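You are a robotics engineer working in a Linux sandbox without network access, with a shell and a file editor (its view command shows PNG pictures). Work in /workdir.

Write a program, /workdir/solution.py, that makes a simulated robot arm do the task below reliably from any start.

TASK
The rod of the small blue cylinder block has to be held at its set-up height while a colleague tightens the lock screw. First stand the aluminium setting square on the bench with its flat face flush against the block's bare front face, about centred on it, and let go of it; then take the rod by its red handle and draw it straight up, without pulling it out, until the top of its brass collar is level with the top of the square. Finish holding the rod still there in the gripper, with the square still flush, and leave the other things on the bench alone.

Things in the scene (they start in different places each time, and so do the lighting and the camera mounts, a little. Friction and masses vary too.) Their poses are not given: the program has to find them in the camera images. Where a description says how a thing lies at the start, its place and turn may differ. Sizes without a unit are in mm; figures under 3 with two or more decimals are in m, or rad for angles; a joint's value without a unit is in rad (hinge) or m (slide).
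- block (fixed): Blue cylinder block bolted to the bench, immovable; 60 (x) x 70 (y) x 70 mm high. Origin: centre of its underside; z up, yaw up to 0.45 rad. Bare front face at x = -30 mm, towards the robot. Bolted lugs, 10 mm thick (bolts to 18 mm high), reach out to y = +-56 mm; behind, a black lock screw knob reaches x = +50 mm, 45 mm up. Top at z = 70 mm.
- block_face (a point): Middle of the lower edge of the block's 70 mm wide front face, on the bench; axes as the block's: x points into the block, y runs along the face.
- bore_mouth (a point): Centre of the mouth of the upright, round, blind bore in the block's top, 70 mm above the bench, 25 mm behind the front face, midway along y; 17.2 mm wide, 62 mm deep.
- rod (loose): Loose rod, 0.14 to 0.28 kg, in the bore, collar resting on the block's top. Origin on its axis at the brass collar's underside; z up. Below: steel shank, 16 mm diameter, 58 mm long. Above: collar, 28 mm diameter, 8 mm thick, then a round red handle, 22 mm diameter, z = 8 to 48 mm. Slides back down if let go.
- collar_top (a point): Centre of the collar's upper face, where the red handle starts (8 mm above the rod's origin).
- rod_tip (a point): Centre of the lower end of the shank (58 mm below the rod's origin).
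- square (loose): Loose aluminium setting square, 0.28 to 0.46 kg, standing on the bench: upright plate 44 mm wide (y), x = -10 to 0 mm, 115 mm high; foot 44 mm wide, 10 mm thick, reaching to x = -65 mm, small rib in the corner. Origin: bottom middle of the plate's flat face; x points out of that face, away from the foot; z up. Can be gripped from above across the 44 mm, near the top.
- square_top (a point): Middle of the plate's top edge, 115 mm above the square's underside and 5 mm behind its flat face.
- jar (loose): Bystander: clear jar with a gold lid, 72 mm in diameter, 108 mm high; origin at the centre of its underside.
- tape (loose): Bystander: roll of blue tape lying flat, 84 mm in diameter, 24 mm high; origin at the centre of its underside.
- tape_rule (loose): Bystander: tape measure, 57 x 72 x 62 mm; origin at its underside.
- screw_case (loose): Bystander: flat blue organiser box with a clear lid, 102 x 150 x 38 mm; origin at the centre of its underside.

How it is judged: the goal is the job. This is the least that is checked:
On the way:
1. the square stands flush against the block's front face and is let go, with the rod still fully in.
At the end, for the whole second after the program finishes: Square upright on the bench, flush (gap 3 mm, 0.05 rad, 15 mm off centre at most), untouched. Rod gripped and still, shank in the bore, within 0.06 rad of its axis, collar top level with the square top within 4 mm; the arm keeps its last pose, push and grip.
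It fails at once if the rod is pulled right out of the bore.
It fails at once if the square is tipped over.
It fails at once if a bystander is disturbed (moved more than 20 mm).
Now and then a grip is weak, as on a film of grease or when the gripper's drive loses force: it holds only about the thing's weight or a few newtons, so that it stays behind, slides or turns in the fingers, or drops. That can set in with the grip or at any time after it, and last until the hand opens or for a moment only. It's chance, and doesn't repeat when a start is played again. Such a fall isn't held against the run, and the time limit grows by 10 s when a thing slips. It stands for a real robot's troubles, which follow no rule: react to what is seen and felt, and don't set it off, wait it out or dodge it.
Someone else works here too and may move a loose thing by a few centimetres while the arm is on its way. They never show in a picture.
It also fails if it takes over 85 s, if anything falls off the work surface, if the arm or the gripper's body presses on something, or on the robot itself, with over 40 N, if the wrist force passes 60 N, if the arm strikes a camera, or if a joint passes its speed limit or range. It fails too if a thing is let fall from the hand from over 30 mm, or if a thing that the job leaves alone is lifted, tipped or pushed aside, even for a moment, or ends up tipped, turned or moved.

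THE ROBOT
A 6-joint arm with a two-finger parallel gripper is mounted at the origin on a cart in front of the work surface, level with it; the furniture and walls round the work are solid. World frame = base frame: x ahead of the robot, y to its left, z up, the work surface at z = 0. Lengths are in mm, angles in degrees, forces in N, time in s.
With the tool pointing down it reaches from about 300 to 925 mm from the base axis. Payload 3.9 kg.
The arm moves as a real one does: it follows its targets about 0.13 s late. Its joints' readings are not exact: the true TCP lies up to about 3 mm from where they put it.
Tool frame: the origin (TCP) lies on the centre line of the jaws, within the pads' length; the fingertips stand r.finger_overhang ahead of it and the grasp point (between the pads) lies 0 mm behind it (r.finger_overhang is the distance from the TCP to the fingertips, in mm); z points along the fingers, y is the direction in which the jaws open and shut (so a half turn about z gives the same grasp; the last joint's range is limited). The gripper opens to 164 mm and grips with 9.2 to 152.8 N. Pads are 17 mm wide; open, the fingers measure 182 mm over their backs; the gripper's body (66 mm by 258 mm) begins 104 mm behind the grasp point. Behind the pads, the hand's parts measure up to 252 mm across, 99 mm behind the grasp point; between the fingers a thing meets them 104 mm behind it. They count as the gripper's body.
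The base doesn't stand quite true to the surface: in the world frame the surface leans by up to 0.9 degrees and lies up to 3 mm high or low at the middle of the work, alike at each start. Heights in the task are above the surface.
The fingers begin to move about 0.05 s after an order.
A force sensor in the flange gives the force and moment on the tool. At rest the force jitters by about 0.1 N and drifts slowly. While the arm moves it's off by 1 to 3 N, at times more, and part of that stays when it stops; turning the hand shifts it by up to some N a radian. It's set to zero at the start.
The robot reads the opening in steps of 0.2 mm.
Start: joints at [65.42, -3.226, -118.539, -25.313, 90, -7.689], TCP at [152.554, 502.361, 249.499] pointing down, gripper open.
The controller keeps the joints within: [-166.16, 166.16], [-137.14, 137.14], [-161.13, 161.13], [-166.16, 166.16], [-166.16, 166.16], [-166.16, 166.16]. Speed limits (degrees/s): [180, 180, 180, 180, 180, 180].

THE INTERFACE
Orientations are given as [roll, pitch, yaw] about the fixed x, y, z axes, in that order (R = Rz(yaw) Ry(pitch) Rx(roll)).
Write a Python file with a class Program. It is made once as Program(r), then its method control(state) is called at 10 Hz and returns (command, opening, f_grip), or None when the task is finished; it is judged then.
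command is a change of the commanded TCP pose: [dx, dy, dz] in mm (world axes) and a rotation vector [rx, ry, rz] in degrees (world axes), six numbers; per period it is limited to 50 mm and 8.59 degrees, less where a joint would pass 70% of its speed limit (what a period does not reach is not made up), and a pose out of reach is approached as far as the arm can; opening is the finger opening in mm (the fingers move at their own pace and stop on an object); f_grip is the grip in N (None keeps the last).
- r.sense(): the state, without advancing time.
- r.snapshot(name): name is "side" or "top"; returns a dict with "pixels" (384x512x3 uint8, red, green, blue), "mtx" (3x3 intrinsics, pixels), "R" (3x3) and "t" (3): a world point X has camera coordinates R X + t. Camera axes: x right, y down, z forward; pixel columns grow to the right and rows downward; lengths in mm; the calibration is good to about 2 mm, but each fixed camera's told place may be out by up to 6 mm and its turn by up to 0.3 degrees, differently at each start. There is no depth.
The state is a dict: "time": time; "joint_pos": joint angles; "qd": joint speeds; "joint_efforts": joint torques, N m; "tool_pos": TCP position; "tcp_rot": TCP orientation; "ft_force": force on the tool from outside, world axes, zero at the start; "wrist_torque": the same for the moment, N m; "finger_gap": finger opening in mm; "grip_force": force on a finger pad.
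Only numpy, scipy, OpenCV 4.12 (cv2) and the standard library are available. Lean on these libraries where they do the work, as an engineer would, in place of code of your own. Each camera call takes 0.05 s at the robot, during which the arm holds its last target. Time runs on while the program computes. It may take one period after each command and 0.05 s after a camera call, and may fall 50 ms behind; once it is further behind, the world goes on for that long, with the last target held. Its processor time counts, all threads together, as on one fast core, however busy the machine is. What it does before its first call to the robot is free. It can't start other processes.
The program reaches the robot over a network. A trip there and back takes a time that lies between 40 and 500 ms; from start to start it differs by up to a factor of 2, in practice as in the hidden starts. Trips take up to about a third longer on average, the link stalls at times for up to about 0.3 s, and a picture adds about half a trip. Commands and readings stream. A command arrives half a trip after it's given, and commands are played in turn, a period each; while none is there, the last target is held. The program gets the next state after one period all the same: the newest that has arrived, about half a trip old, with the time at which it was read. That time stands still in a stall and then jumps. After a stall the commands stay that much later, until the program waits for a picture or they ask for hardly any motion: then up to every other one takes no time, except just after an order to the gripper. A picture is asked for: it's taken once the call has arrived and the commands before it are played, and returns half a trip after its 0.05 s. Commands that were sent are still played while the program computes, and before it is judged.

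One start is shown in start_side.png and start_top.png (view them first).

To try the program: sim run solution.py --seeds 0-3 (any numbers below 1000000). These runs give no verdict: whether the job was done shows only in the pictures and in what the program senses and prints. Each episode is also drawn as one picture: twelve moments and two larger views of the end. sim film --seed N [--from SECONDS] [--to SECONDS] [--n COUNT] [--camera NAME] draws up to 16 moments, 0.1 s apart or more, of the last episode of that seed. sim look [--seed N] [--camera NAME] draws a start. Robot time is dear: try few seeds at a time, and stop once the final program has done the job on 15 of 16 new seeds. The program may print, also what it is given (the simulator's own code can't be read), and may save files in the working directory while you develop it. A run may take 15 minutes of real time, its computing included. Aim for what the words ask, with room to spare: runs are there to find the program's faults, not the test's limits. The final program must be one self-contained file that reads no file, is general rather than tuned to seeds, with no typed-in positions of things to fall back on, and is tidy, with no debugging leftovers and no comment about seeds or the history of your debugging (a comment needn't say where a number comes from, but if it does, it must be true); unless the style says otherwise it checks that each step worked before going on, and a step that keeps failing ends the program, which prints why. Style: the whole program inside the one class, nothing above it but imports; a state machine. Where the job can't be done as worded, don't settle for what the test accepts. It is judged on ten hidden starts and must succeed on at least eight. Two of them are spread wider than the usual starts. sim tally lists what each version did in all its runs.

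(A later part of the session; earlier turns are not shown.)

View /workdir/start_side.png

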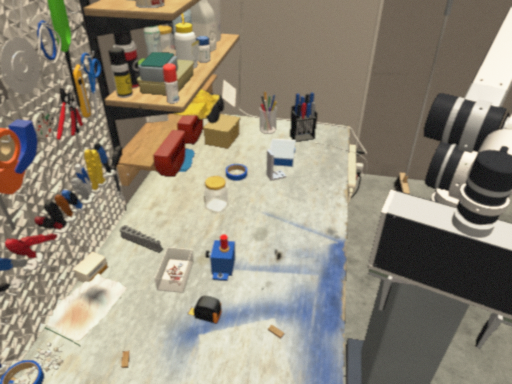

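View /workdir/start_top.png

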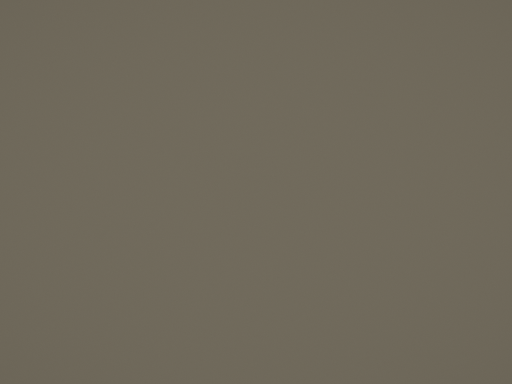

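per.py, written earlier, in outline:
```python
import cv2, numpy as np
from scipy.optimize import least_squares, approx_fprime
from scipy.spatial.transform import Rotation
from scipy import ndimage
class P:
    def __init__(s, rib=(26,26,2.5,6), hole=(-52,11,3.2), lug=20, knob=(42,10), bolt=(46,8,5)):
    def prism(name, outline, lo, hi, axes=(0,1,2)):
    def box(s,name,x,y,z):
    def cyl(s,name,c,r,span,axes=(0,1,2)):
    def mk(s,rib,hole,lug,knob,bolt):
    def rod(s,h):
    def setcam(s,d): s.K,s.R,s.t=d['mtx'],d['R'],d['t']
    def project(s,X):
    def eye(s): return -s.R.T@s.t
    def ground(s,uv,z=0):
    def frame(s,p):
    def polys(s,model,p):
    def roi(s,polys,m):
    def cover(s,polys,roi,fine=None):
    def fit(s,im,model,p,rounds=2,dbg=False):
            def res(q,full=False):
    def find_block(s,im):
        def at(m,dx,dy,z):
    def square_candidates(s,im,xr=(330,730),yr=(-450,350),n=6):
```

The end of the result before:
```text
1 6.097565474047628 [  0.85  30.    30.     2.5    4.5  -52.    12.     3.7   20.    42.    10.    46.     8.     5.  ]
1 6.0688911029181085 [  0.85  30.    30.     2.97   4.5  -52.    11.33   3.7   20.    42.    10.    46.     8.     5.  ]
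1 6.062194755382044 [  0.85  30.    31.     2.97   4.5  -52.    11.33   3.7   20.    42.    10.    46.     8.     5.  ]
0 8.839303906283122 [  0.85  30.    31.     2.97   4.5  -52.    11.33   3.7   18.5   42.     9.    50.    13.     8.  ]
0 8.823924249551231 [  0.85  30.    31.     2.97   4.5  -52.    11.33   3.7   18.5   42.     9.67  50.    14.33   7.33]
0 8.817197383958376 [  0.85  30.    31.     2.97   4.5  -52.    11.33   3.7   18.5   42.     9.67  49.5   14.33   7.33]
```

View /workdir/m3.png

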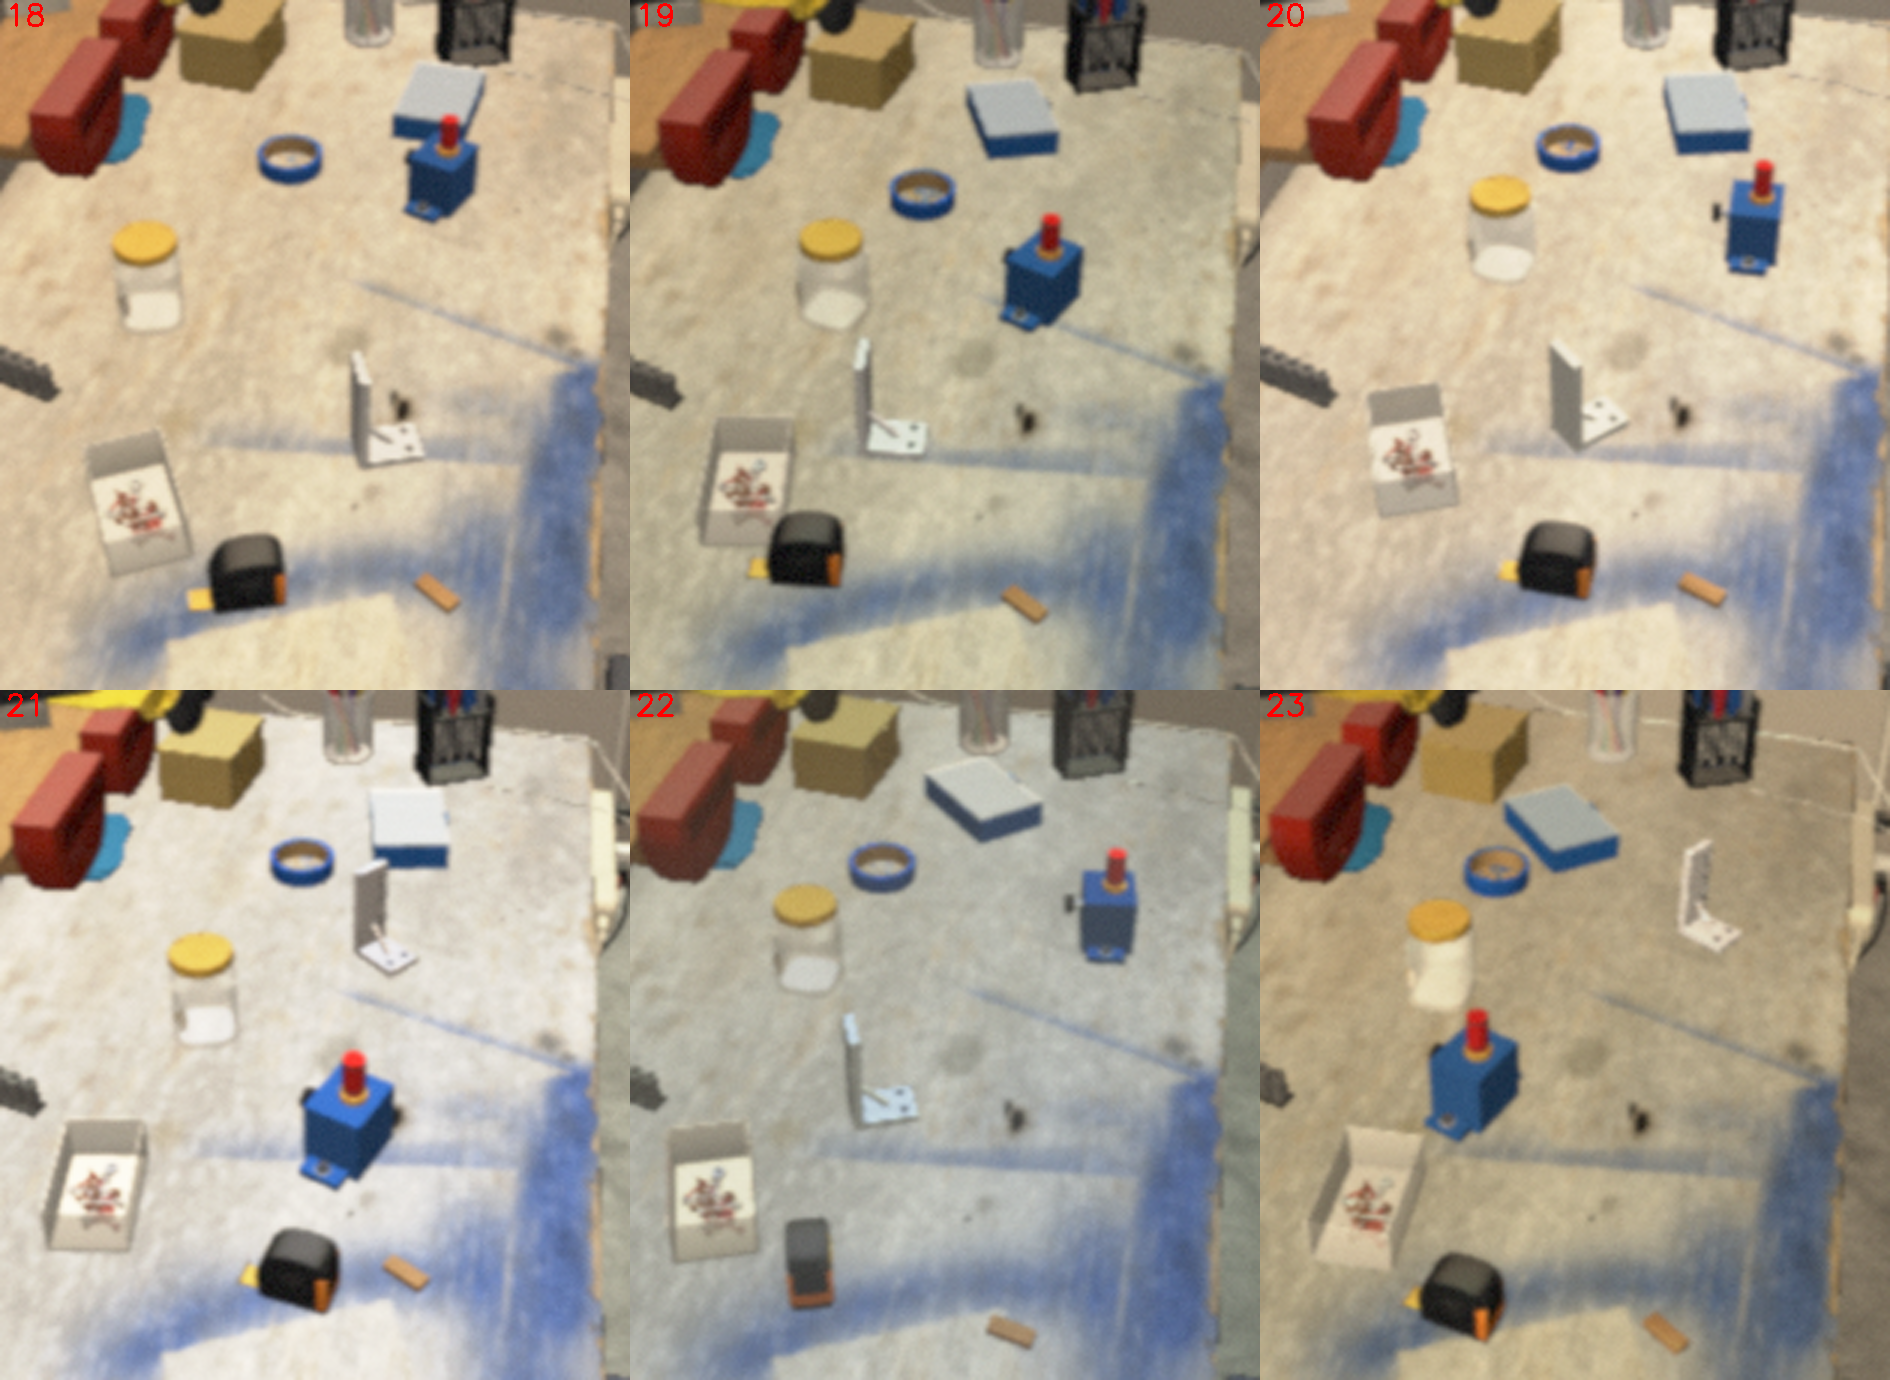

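```bash
cd /workdir; cat > probe3.py <<'E'
import numpy as np, pickle, os
from scipy.spatial.transform import Rotation as Ro
class Program:
    def __init__(s,r):
        s.r=r; s.log=[]; s.shots=[]
        st=r.sense(); s.p=st['tool_pos'].copy(); s.R=Ro.from_euler('xyz',st['tcp_rot'],degrees=True)
        s.g=s.run(); s.op=100
    def go(s,p,yaw,v=35,w8=7):
        R=Ro.from_euler('xyz',[180,0,yaw],degrees=True)
        d=np.array(p)-s.p; w=(R*s.R.inv()).as_rotvec(degrees=True)
        n=int(max(np.linalg.norm(d)/v,np.linalg.norm(w)/7,3)*1.5)+1
        u=np.linspace(0,1,n+1); u=np.diff(u*u*(3-2*u))
        for k in u: yield np.r_[d*k,w*k]
        s.p=np.array(p,float); s.R=R
        for _ in range(w8): yield np.zeros(6)
    def shot(s):
        d=s.r.snapshot('side'); d['st']=s.r.sense(); s.shots.append(d)
        print(d['st']['tool_pos'].round(2),d['st']['tcp_rot'].round(2))
    def touch(s,x,y):
        yield from s.go([x,y,170],0,w8=0)
        yield from s.go([x,y,20],0,w8=8)
        f0=s.st['ft_force'].copy(); tr=[]
        while s.st['ft_force'][2]-f0[2]<3:
            s.p[2]-=.3; yield np.array([0,0,-.3,0,0,0]); tr.append((s.p[2],s.st['tool_pos'][2],s.st['ft_force'][2]-f0[2]))
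        for _ in range(7):
            yield np.zeros(6); tr.append((s.p[2],s.st['tool_pos'][2],s.st['ft_force'][2]-f0[2]))
        print('touch',s.st['tool_pos'].round(1),np.round(tr[-11:],2).tolist())
        yield from s.go([x,y,170],0,w8=0)
    def run(s):
        s.shot()
        for p,yaw in [([480,300,170],90),([620,200,170],80),([600,-250,170],90),([450,-100,170],60),([450,-100,170],-75),([550,50,300],-90)]:
            yield from s.go(p,yaw); s.shot()
        s.op=0
        for x,y in (TOUCH): yield from s.touch(x,y)
    def control(s,st):
        s.st=st
        try: c=next(s.g)
        except StopIteration:
            pickle.dump((s.log,s.shots),open('data/p3_%d.pkl'%int(-(s.shots[0]['R'].T@s.shots[0]['t'])[0]*10),'wb')); return None
        s.log.append((st,c))
        return c,s.op,40
E
sed 's/TOUCH/[(420,220),(400,-300),(640,-40),(500,30)]/' probe3.py > probe3a.py; sim run probe3a.py --seeds 1
sed 's/TOUCH/[(430,-300),(400,130),(680,60)]/' probe3.py > probe3a.py; sim run probe3a.py --seeds 2
sed 's/TOUCH/[]/' probe3.py > probe3a.py; sim run probe3a.py --seeds 10-11
```

```bash
cd /workdir; cat > t3.py <<'E'
import pickle,time,numpy as np,cv2,sys
from per import P
res=pickle.load(open('res.pkl','rb'))
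s=P(rib=(30,30,3,4.5),hole=(-52,11.5,3.7),lug=18.5)
T=[]
for n,w in ((0,0),(8,0),(5,0),(13,1),(3,1),(1,1)):
    d=pickle.load(open('data/s%03d.pkl'%n,'rb')); s.setcam(d[0]); im=np.mean([x['pixels'] for x in d],0).astype(np.float32)
    p,g,sd,I,M=s.fit(im,s.sq if w else s.bl,res[n][w],2,True); print(p,sd)
    row=[]
    for I in (I,M,128+3*(I-M)):
        o=np.zeros((66,50,3),np.uint8); I=np.clip(I[:66,:50],0,255); o[:I.shape[0],:I.shape[1]]=I; row.append(o)
    T.append(np.hstack(row))
cv2.imwrite('z.png',cv2.resize(np.vstack([np.hstack(T[i:i+2]) for i in range(0,6,2)])[...,::-1],None,fx=6,fy=6,interpolation=cv2.INTER_NEAREST))
E
python3 t3.py
```

View /workdir/z.png

```text
seed 1: ran (48.77 s)
  peaks (forces smoothed over 0.04 s; joint_speed as a share of its limit): {'wrist_N': 50.4, 'joint_speed': 0.44}
  printed:
    [152.41 501.99 249.06] [-1.7999e+02  6.0000e-02  7.3110e+01]
    [480.14 300.36 170.45] [ 1.7999e+02 -6.0000e-02  9.0000e+01]
    [620.18 200.41 170.5 ] [ 1.7999e+02 -7.0000e-02  8.0000e+01]
    [ 600.16 -249.65  170.5 ] [ 1.7999e+02 -6.0000e-02  9.0000e+01]
    [450.23 -99.58 170.49] [ 1.7999e+02 -8.0000e-02  6.0000e+01]
    [450.08 -99.58 170.49] [ 1.7999e+02 -6.0000e-02 -7.5000e+01]
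    [550.16  50.24 300.47] [ 1.7999e+02 -8.0000e-02 -9.0000e+01]
    touch [420.3 220.4  13. ] [[12.5, 14.05, 0.12], [12.2, 13.71, 0.4], [11.9, 13.41, -0.1], [11.6, 13.15, 3.87], [11.6, 13.08, 15.21], [11.6, 13.03, 25.96], [11.6, 12.98, 34.55], [11.6, 12.94, 36.02], [11.6, 12.96, 36.22], [11.6, 12.97, 36.38], [11.6, 12.95, 36.35]]
    touch [ 400.3 -299.7   10.4] [[9.8, 11.28, -0.35], [9.5, 11.02, 0.02], [9.2, 10.73, 0.23], [8.9, 10.54, 9.49], [8.9, 10.48, 20.64], [8.9, 10.44, 30.19], [8.9, 10.44, 38.57], [8.9, 10.39, 39.74], [8.9, 10.43, 39.72], [8.9, 10.42, 39.93], [8.9, 10.41, 39.81]]
    touch [640.3 -39.7  12.1] [[11.3, 12.82, 0.16], [11.0, 12.53, 0.08], [10.7, 12.2, 1.03], [10.4, 12.19, 8.81], [10.4, 12.11, 16.56], [10.4, 12.05, 23.55], [10.4, 12.04, 28.4], [10.4, 12.04, 29.53], [10.4, 12.04, 29.32], [10.4, 12.04, 29.62], [10.4, 12.07, 29.49]]
    touch [500.4  30.4  12.1] [[11.3, 12.85, -0.38], [11.0, 12.59, -0.11], [10.7, 12.33, -0.02], [10.4, 12.17, 11.47], [10.4, 12.11, 21.96], [10.4, 12.07, 31.57], [10.4, 12.02, 40.16], [10.4, 12.02, 42.78], [10.4, 12.02, 42.85], [10.4, 12.02, 42.89], [10.4, 12.06, 43.03]]
seed 1 drawn, picture: /workdir/pics/film_28_1.png
1 run
seed 2: stopped at 33.37 s: the force at the wrist passed 60 N (33.37 s)
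  peaks (forces smoothed over 0.04 s; joint_speed as a share of its limit): {'wrist_N': 60.69, 'joint_speed': 0.55}; upsets: ['square was moved 19 mm at 7.0 s']
  printed:
    [152.39 501.98 249.06] [-1.7999e+02  6.0000e-02  7.3110e+01]
    [480.18 300.37 170.47] [ 1.7999e+02 -6.0000e-02  9.0000e+01]
    [620.22 200.38 170.51] [ 1.7999e+02 -6.0000e-02  8.0000e+01]
    [ 600.18 -249.67  170.48] [ 1.8e+02 -5.0e-02  9.0e+01]
    [450.23 -99.57 170.46] [ 1.8e+02 -8.0e-02  6.0e+01]
    [450.17 -99.62 170.56] [-1.8e+02 -7.0e-02 -7.5e+01]
    [550.19  50.27 300.47] [ 1.7999e+02 -8.0000e-02 -9.0000e+01]
    touch [ 430.3 -299.7   10.4] [[9.5, 11.45, 0.66], [9.2, 11.18, 0.4], [8.9, 10.87, 0.34], [8.6, 10.58, 6.47], [8.6, 10.6, 14.55], [8.6, 10.55, 25.5], [8.6, 10.51, 33.55], [8.6, 10.44, 43.9], [8.6, 10.46, 48.18], [8.6, 10.43, 48.87], [8.6, 10.41, 48.75]]
seed 2 drawn, picture: /workdir/pics/film_29_2.png
1 run
seed 10: ran (18.27 s)
  peaks (forces smoothed over 0.04 s; joint_speed as a share of its limit): {'wrist_N': 3.35, 'joint_speed': 0.39}
  printed:
    [152.35 501.99 249.05] [-1.7999e+02  6.0000e-02  7.3110e+01]
    [480.17 300.39 170.52] [ 1.7999e+02 -7.0000e-02  9.0000e+01]
    [620.14 200.45 170.46] [ 1.7999e+02 -7.0000e-02  8.0010e+01]
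    [ 600.15 -249.69  170.51] [ 1.8e+02 -5.0e-02  9.0e+01]
    [450.25 -99.57 170.53] [ 1.7999e+02 -8.0000e-02  6.0000e+01]
    [450.04 -99.6  170.51] [ 1.7998e+02 -6.0000e-02 -7.5010e+01]
    [550.16  50.27 300.48] [ 1.7999e+02 -9.0000e-02 -9.0000e+01]
seed 11: ran (18.33 s)
  peaks (forces smoothed over 0.04 s; joint_speed as a share of its limit): {'wrist_N': 2.29, 'joint_speed': 0.39}
  printed:
    [152.38 501.97 249.05] [-1.7999e+02  6.0000e-02  7.3110e+01]
    [480.18 300.35 170.47] [ 1.7999e+02 -6.0000e-02  9.0000e+01]
    [620.19 200.41 170.53] [ 1.7999e+02 -7.0000e-02  8.0000e+01]
    [ 600.18 -249.66  170.5 ] [ 1.7999e+02 -5.0000e-02  9.0010e+01]
    [450.23 -99.59 170.47] [ 1.7999e+02 -8.0000e-02  6.0000e+01]
    [450.12 -99.6  170.52] [ 1.7999e+02 -6.0000e-02 -7.5000e+01]
    [550.19  50.21 300.5 ] [ 1.7999e+02 -8.0000e-02 -9.0010e+01]
seed 10 drawn, picture: /workdir/pics/film_31_10.png
seed 11 drawn, picture: /workdir/pics/film_31_11.png
2 run
```

```text
[673.09657828 242.34431233 -25.64281667] 9.13711461693557
[443.68058532 311.20236194  13.72456406] 5.926657162668888
[ 432.92922273 -245.75934809   -8.90496203] 10.959985899039694
[516.63981282 171.16686934 -46.41564274] 6.460208793454869
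[561.42185398  74.3803769  -19.8670561 ] 6.182102986353478
[636.63422599 237.48328987   8.34152173] 6.259670237874616
```

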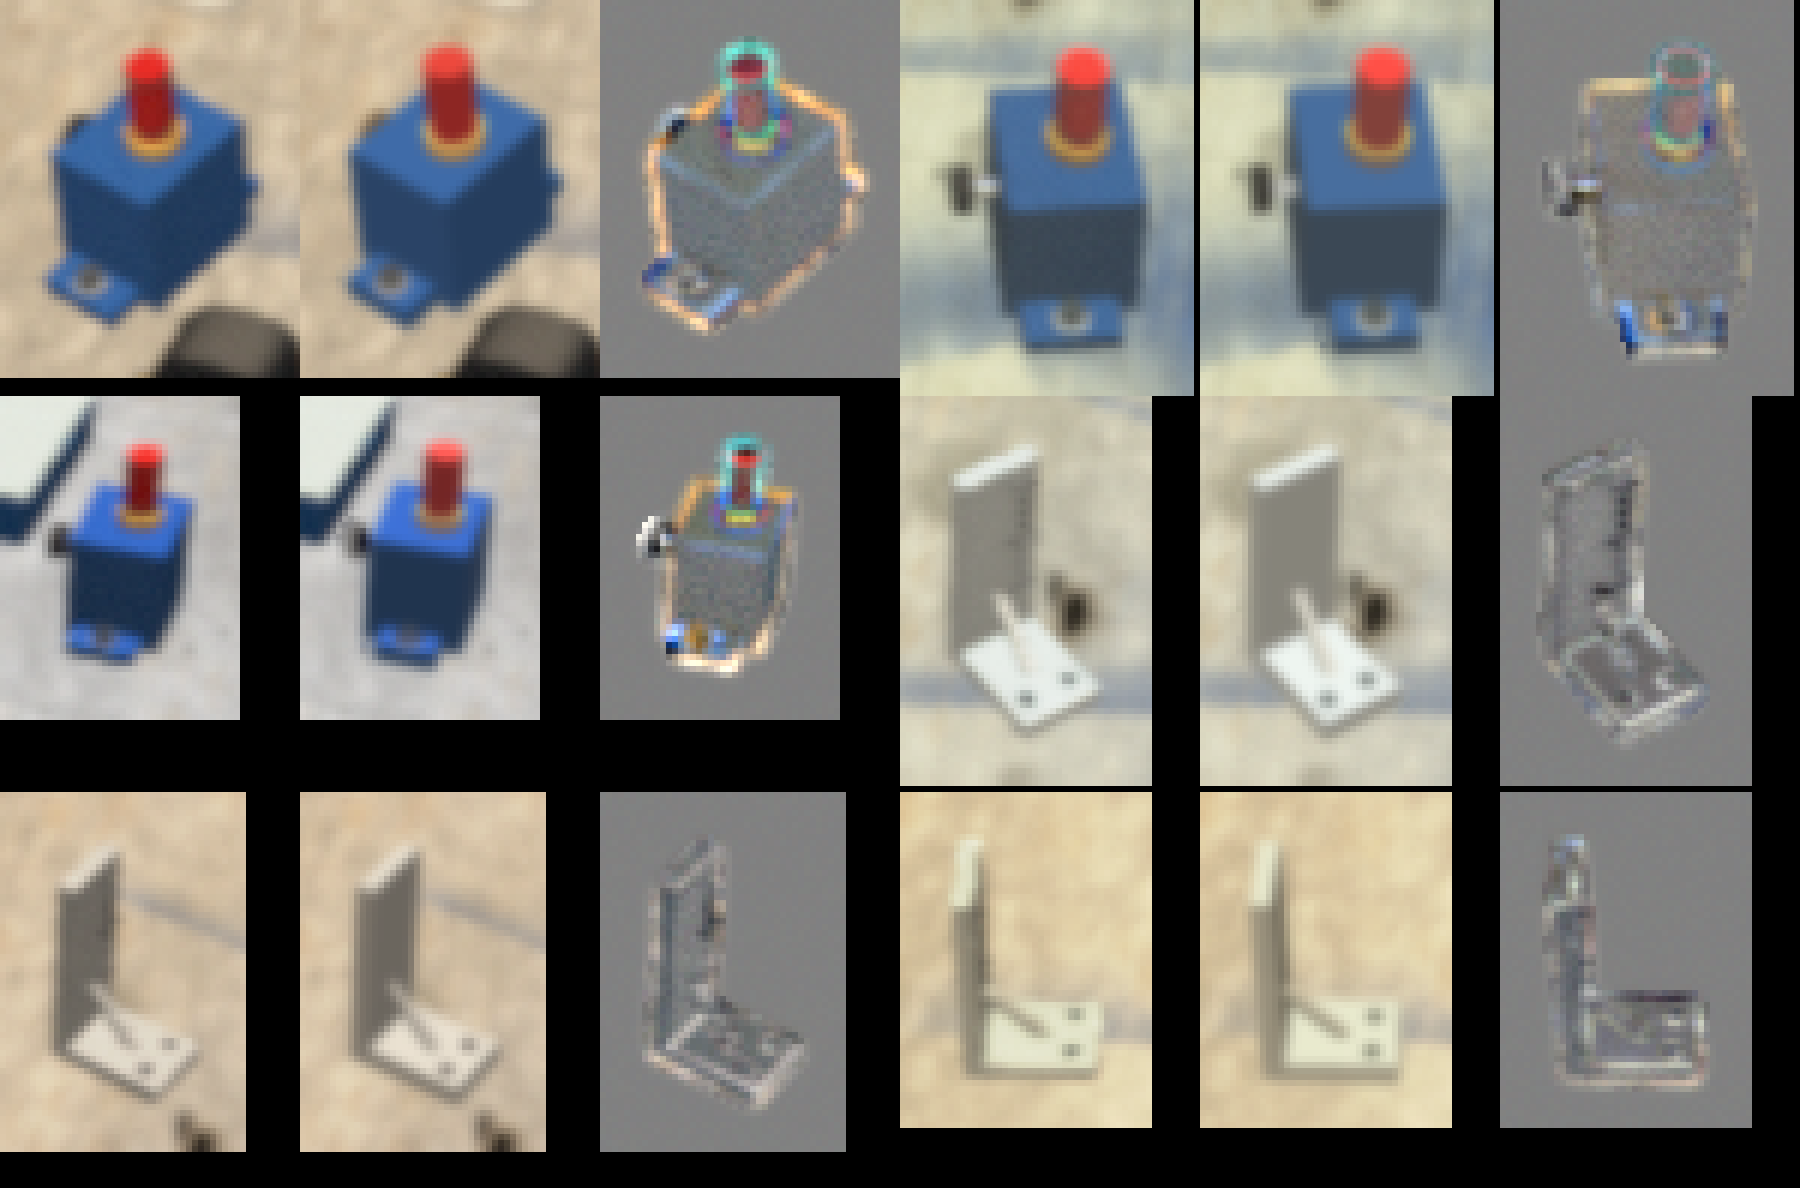

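```bash
cd /workdir; ls data | grep p3; cat > t4.py <<'E'
import pickle,glob,numpy as np,cv2
from scipy.spatial.transform import Rotation as Ro
from scipy.optimize import least_squares
from scipy import ndimage
np.set_printoptions(precision=2,suppress=True,linewidth=200)
def proj(d,X,c=np.zeros(6)):
    x=(X@d['R'].T+d['t']); x=Ro.from_rotvec(c[:3],degrees=True).apply(x)+c[3:]
    x=x@d['mtx'].T; return x[:,:2]/x[:,2:]
def corners(d,g):
    st=d['st']; R=Ro.from_euler('xyz',st['tcp_rot'],degrees=True).as_matrix(); e=(-d['R'].T@d['t']-st['tool_pos'])@R
    x=np.sign(e[0])*g[0]
    return np.array([[x,-g[1],-g[2]],[x,g[1],-g[2]],[x,g[1],-g[3]],[x,-g[1],-g[3]]])@R.T+st['tool_pos']
def edges(d,g,reach=9):
    im=((d['pixels']/255.)**2.2).mean(2); q=proj(d,corners(d,g)); out=[]
    s=np.arange(-reach,reach,.25)
    for i in range(4):
        a,b=q[i-1],q[i]; n=np.array([b[1]-a[1],a[0]-b[0]]); n/=np.linalg.norm(n); n*=np.sign(n@(a-q.mean(0)))
        for u in np.linspace(.2,.8,12):
            p=a+(b-a)*u; P=p+s[:,None]*n
            v=ndimage.map_coordinates(im,P.T[::-1],order=3)
            dv=np.gradient(v); k=np.argmax(v>v[:4].mean()*1.5+.03)
            j=k-4+dv[k-4:k+8].argmax() if k>4 else 0
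            if 0<j<len(s)-1:
                o=.5*(dv[j-1]-dv[j+1])/(dv[j-1]-2*dv[j]+dv[j+1]); out.append((i,*(P[j]+o*.25*n)))
    return np.array(out)
def resid(d,E,g,c):
    q=proj(d,corners(d,g),c); i=E[:,0].astype(int); a,b=q[i-1],q[i]; t=(b-a)/np.linalg.norm(b-a,axis=1)[:,None]
    w=E[:,1:]-a; return t[:,0]*w[:,1]-t[:,1]*w[:,0]
runs=[pickle.load(open(f,'rb'))[1][1:] for f in sorted(glob.glob('data/p3_*'))]
g=np.array([33,122,110,225.])
for it in range(3):
    Es=[[edges(d,g,14 if it==0 else 8) for d in r] for r in runs]
    def f(v):
        return np.concatenate([resid(d,E,v[:4],v[4+6*k:10+6*k]) for k,r in enumerate(runs) for d,E in zip(r,Es[k])]+[(v[4:].reshape(-1,6)/[.2,.2,.2,4,4,4]).ravel()*.6])
    r=least_squares(f,np.r_[g,np.zeros(6*len(runs))],loss='soft_l1',f_scale=.4); g=r.x[:4]; print(g,r.x[4:].reshape(-1,6),r.fun.std())
C=r.x[4:].reshape(-1,6)
for k,rr in enumerate(runs):
    for d,E in zip(rr,Es[k]):
        e=resid(d,E,g,C[k]); print(k,len(E),np.array([e[E[:,0]==i].mean() for i in range(4)]),e.std().round(2),end=' | ')
        c=least_squares(lambda c:np.r_[resid(d,E,g,c),c/[.2,.2,.2,4,4,4]*.6],np.zeros(6)).x
        X=d['st']['tool_pos'][None]*[1,1,0]+[0,0,60]
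        print((proj(d,X,c)-proj(d,X,C[k]))*3,(proj(d,X)-proj(d,X,C[k]))*3)
T=[]
for d,E in zip(runs[0]+runs[2],Es[0]+Es[2]):
    m=E[:,1:].mean(0).astype(int); im=cv2.resize(cv2.copyMakeBorder(d['pixels'],0,0,0,0,0)[m[1]-50:m[1]+70,m[0]-75:m[0]+75,::-1],None,fx=3,fy=3,interpolation=cv2.INTER_CUBIC)
    for p in E[:,1:]: cv2.circle(im,tuple(((p-m+[75,50]+.5)*3).astype(int)),1,(0,0,255),-1)
    T.append(cv2.resize(im,(450,360)))
cv2.imwrite('z.png',np.vstack([np.hstack(T[i:i+4]) for i in (0,4,8)]))
E
python3 t4.py
```

View /workdir/z.png

```text
p3_3804.pkl
p3_3898.pkl
p3_3928.pkl
[ 32.35 121.22 119.83 242.97] [[-0.09 -0.15 -0.24 -4.8  -3.49 -0.04]
 [-0.25  0.06 -0.22 -2.45  2.45 -3.53]
 [ 0.01  0.22 -0.12 -2.4   0.73  2.02]] 0.25862145634119005
[ 32.4  121.2  119.86 242.95] [[-0.09 -0.16 -0.24 -4.62 -3.48  0.02]
 [-0.24  0.02 -0.22 -1.79  2.54 -3.38]
 [ 0.    0.2  -0.11 -1.95  0.61  2.07]] 0.7647988702787843
[ 32.4  121.2  119.86 242.95] [[-0.09 -0.16 -0.24 -4.62 -3.48  0.02]
 [-0.24  0.02 -0.22 -1.79  2.54 -3.38]
 [ 0.    0.2  -0.11 -1.94  0.61  2.07]] 0.9325804037436857
0 48 [ 0.01  0.01 -0.   -0.06] 0.14 | [[-0.71 -0.59]] [[7.75 2.33]]
0 48 [-0.05 -0.05 -0.1  -0.08] 0.1 | [[-0.69 -0.11]] [[7.74 1.46]]
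0 48 [ 0.06  0.04 -0.02 -0.  ] 0.13 | [[-0.58 -0.37]] [[7.63 1.11]]
0 48 [-0.02  0.02  0.05 -0.04] 0.1 | [[-0.5  -0.36]] [[7.7  1.85]]
0 48 [-0.11  0.04 -0.04 -0.04] 0.12 | [[-0.59 -0.48]] [[7.7  1.85]]
0 48 [ 0.01  0.02 -0.02 -0.08] 0.13 | [[-0.67 -0.47]] [[7.68 1.63]]
1 48 [0.08 0.01 0.04 0.01] 0.17 | [[-0.81 -0.63]] [[ 0.39 -8.86]]
1 48 [-0.08  0.05 -0.15 -0.01] 0.18 | [[-0.85 -0.36]] [[ 1.05 -8.61]]
1 48 [-0.    0.05 -2.84 -0.  ] 3.75 | [[-5.43  1.89]] [[ 1.23 -6.96]]
1 48 [-0.12 -0.01 -0.03  0.01] 0.16 | [[-0.5  -0.25]] [[ 0.78 -6.92]]
1 48 [-0.15  0.12 -0.04  0.09] 0.17 | [[-0.58 -0.53]] [[ 0.78 -6.92]]
1 48 [ 0.    0.   -0.01 -0.1 ] 0.17 | [[-0.83 -0.68]] [[ 0.9  -7.71]]
2 48 [ 0.06 -0.02 -0.   -0.02] 0.14 | [[-1.02  0.1 ]] [[-2.48 -0.07]]
2 48 [-0.08  0.07 -0.11 -0.  ] 0.18 | [[-0.63  0.15]] [[-2.7 -0.4]]
2 48 [-0.04  0.07 -0.64  0.03] 0.98 | [[-1.22  0.67]] [[-2.5  -0.48]]
2 48 [-0.02 -0.16  0.01 -0.  ] 0.36 | [[-0.89  0.5 ]] [[-2.39 -0.21]]
2 48 [-0.13 -0.01 -0.   -0.01] 0.18 | [[-0.44  0.02]] [[-2.39 -0.21]]
2 48 [-0.04  0.02 -0.05 -0.1 ] 0.16 | [[-0.91  0.11]] [[-2.51 -0.36]]
```

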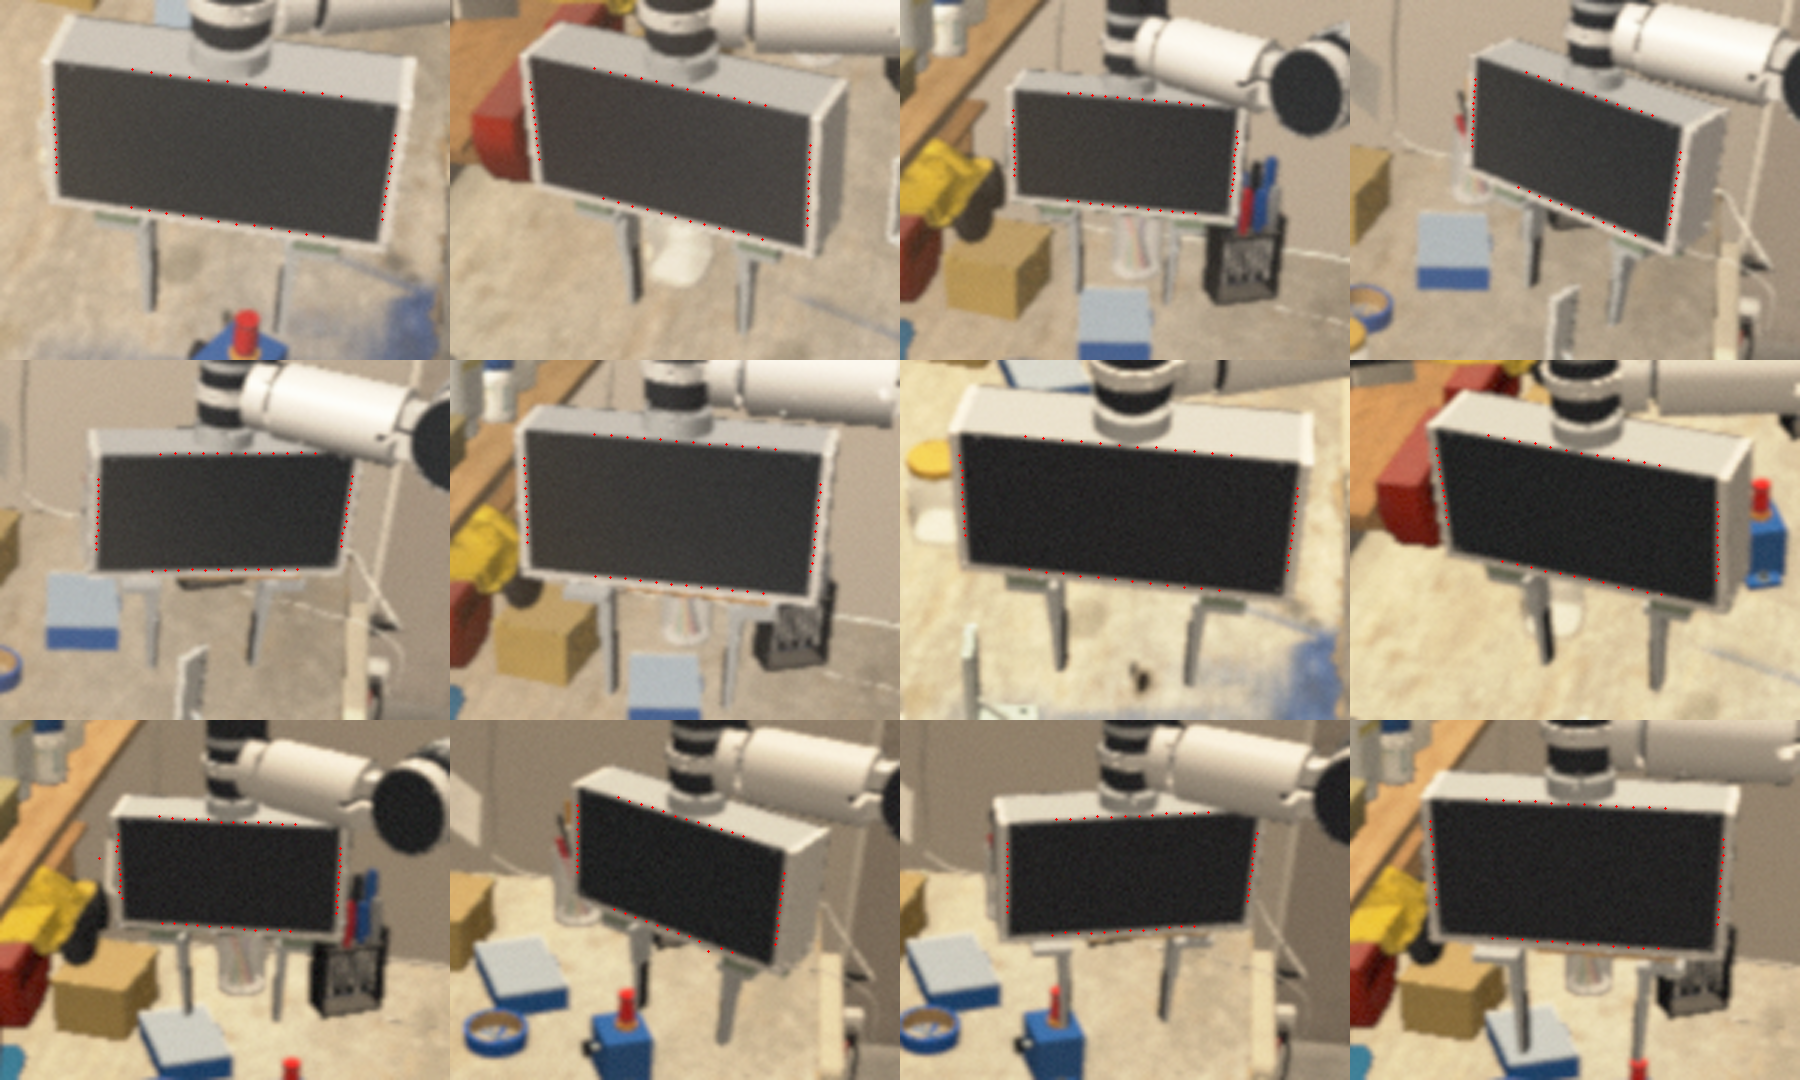

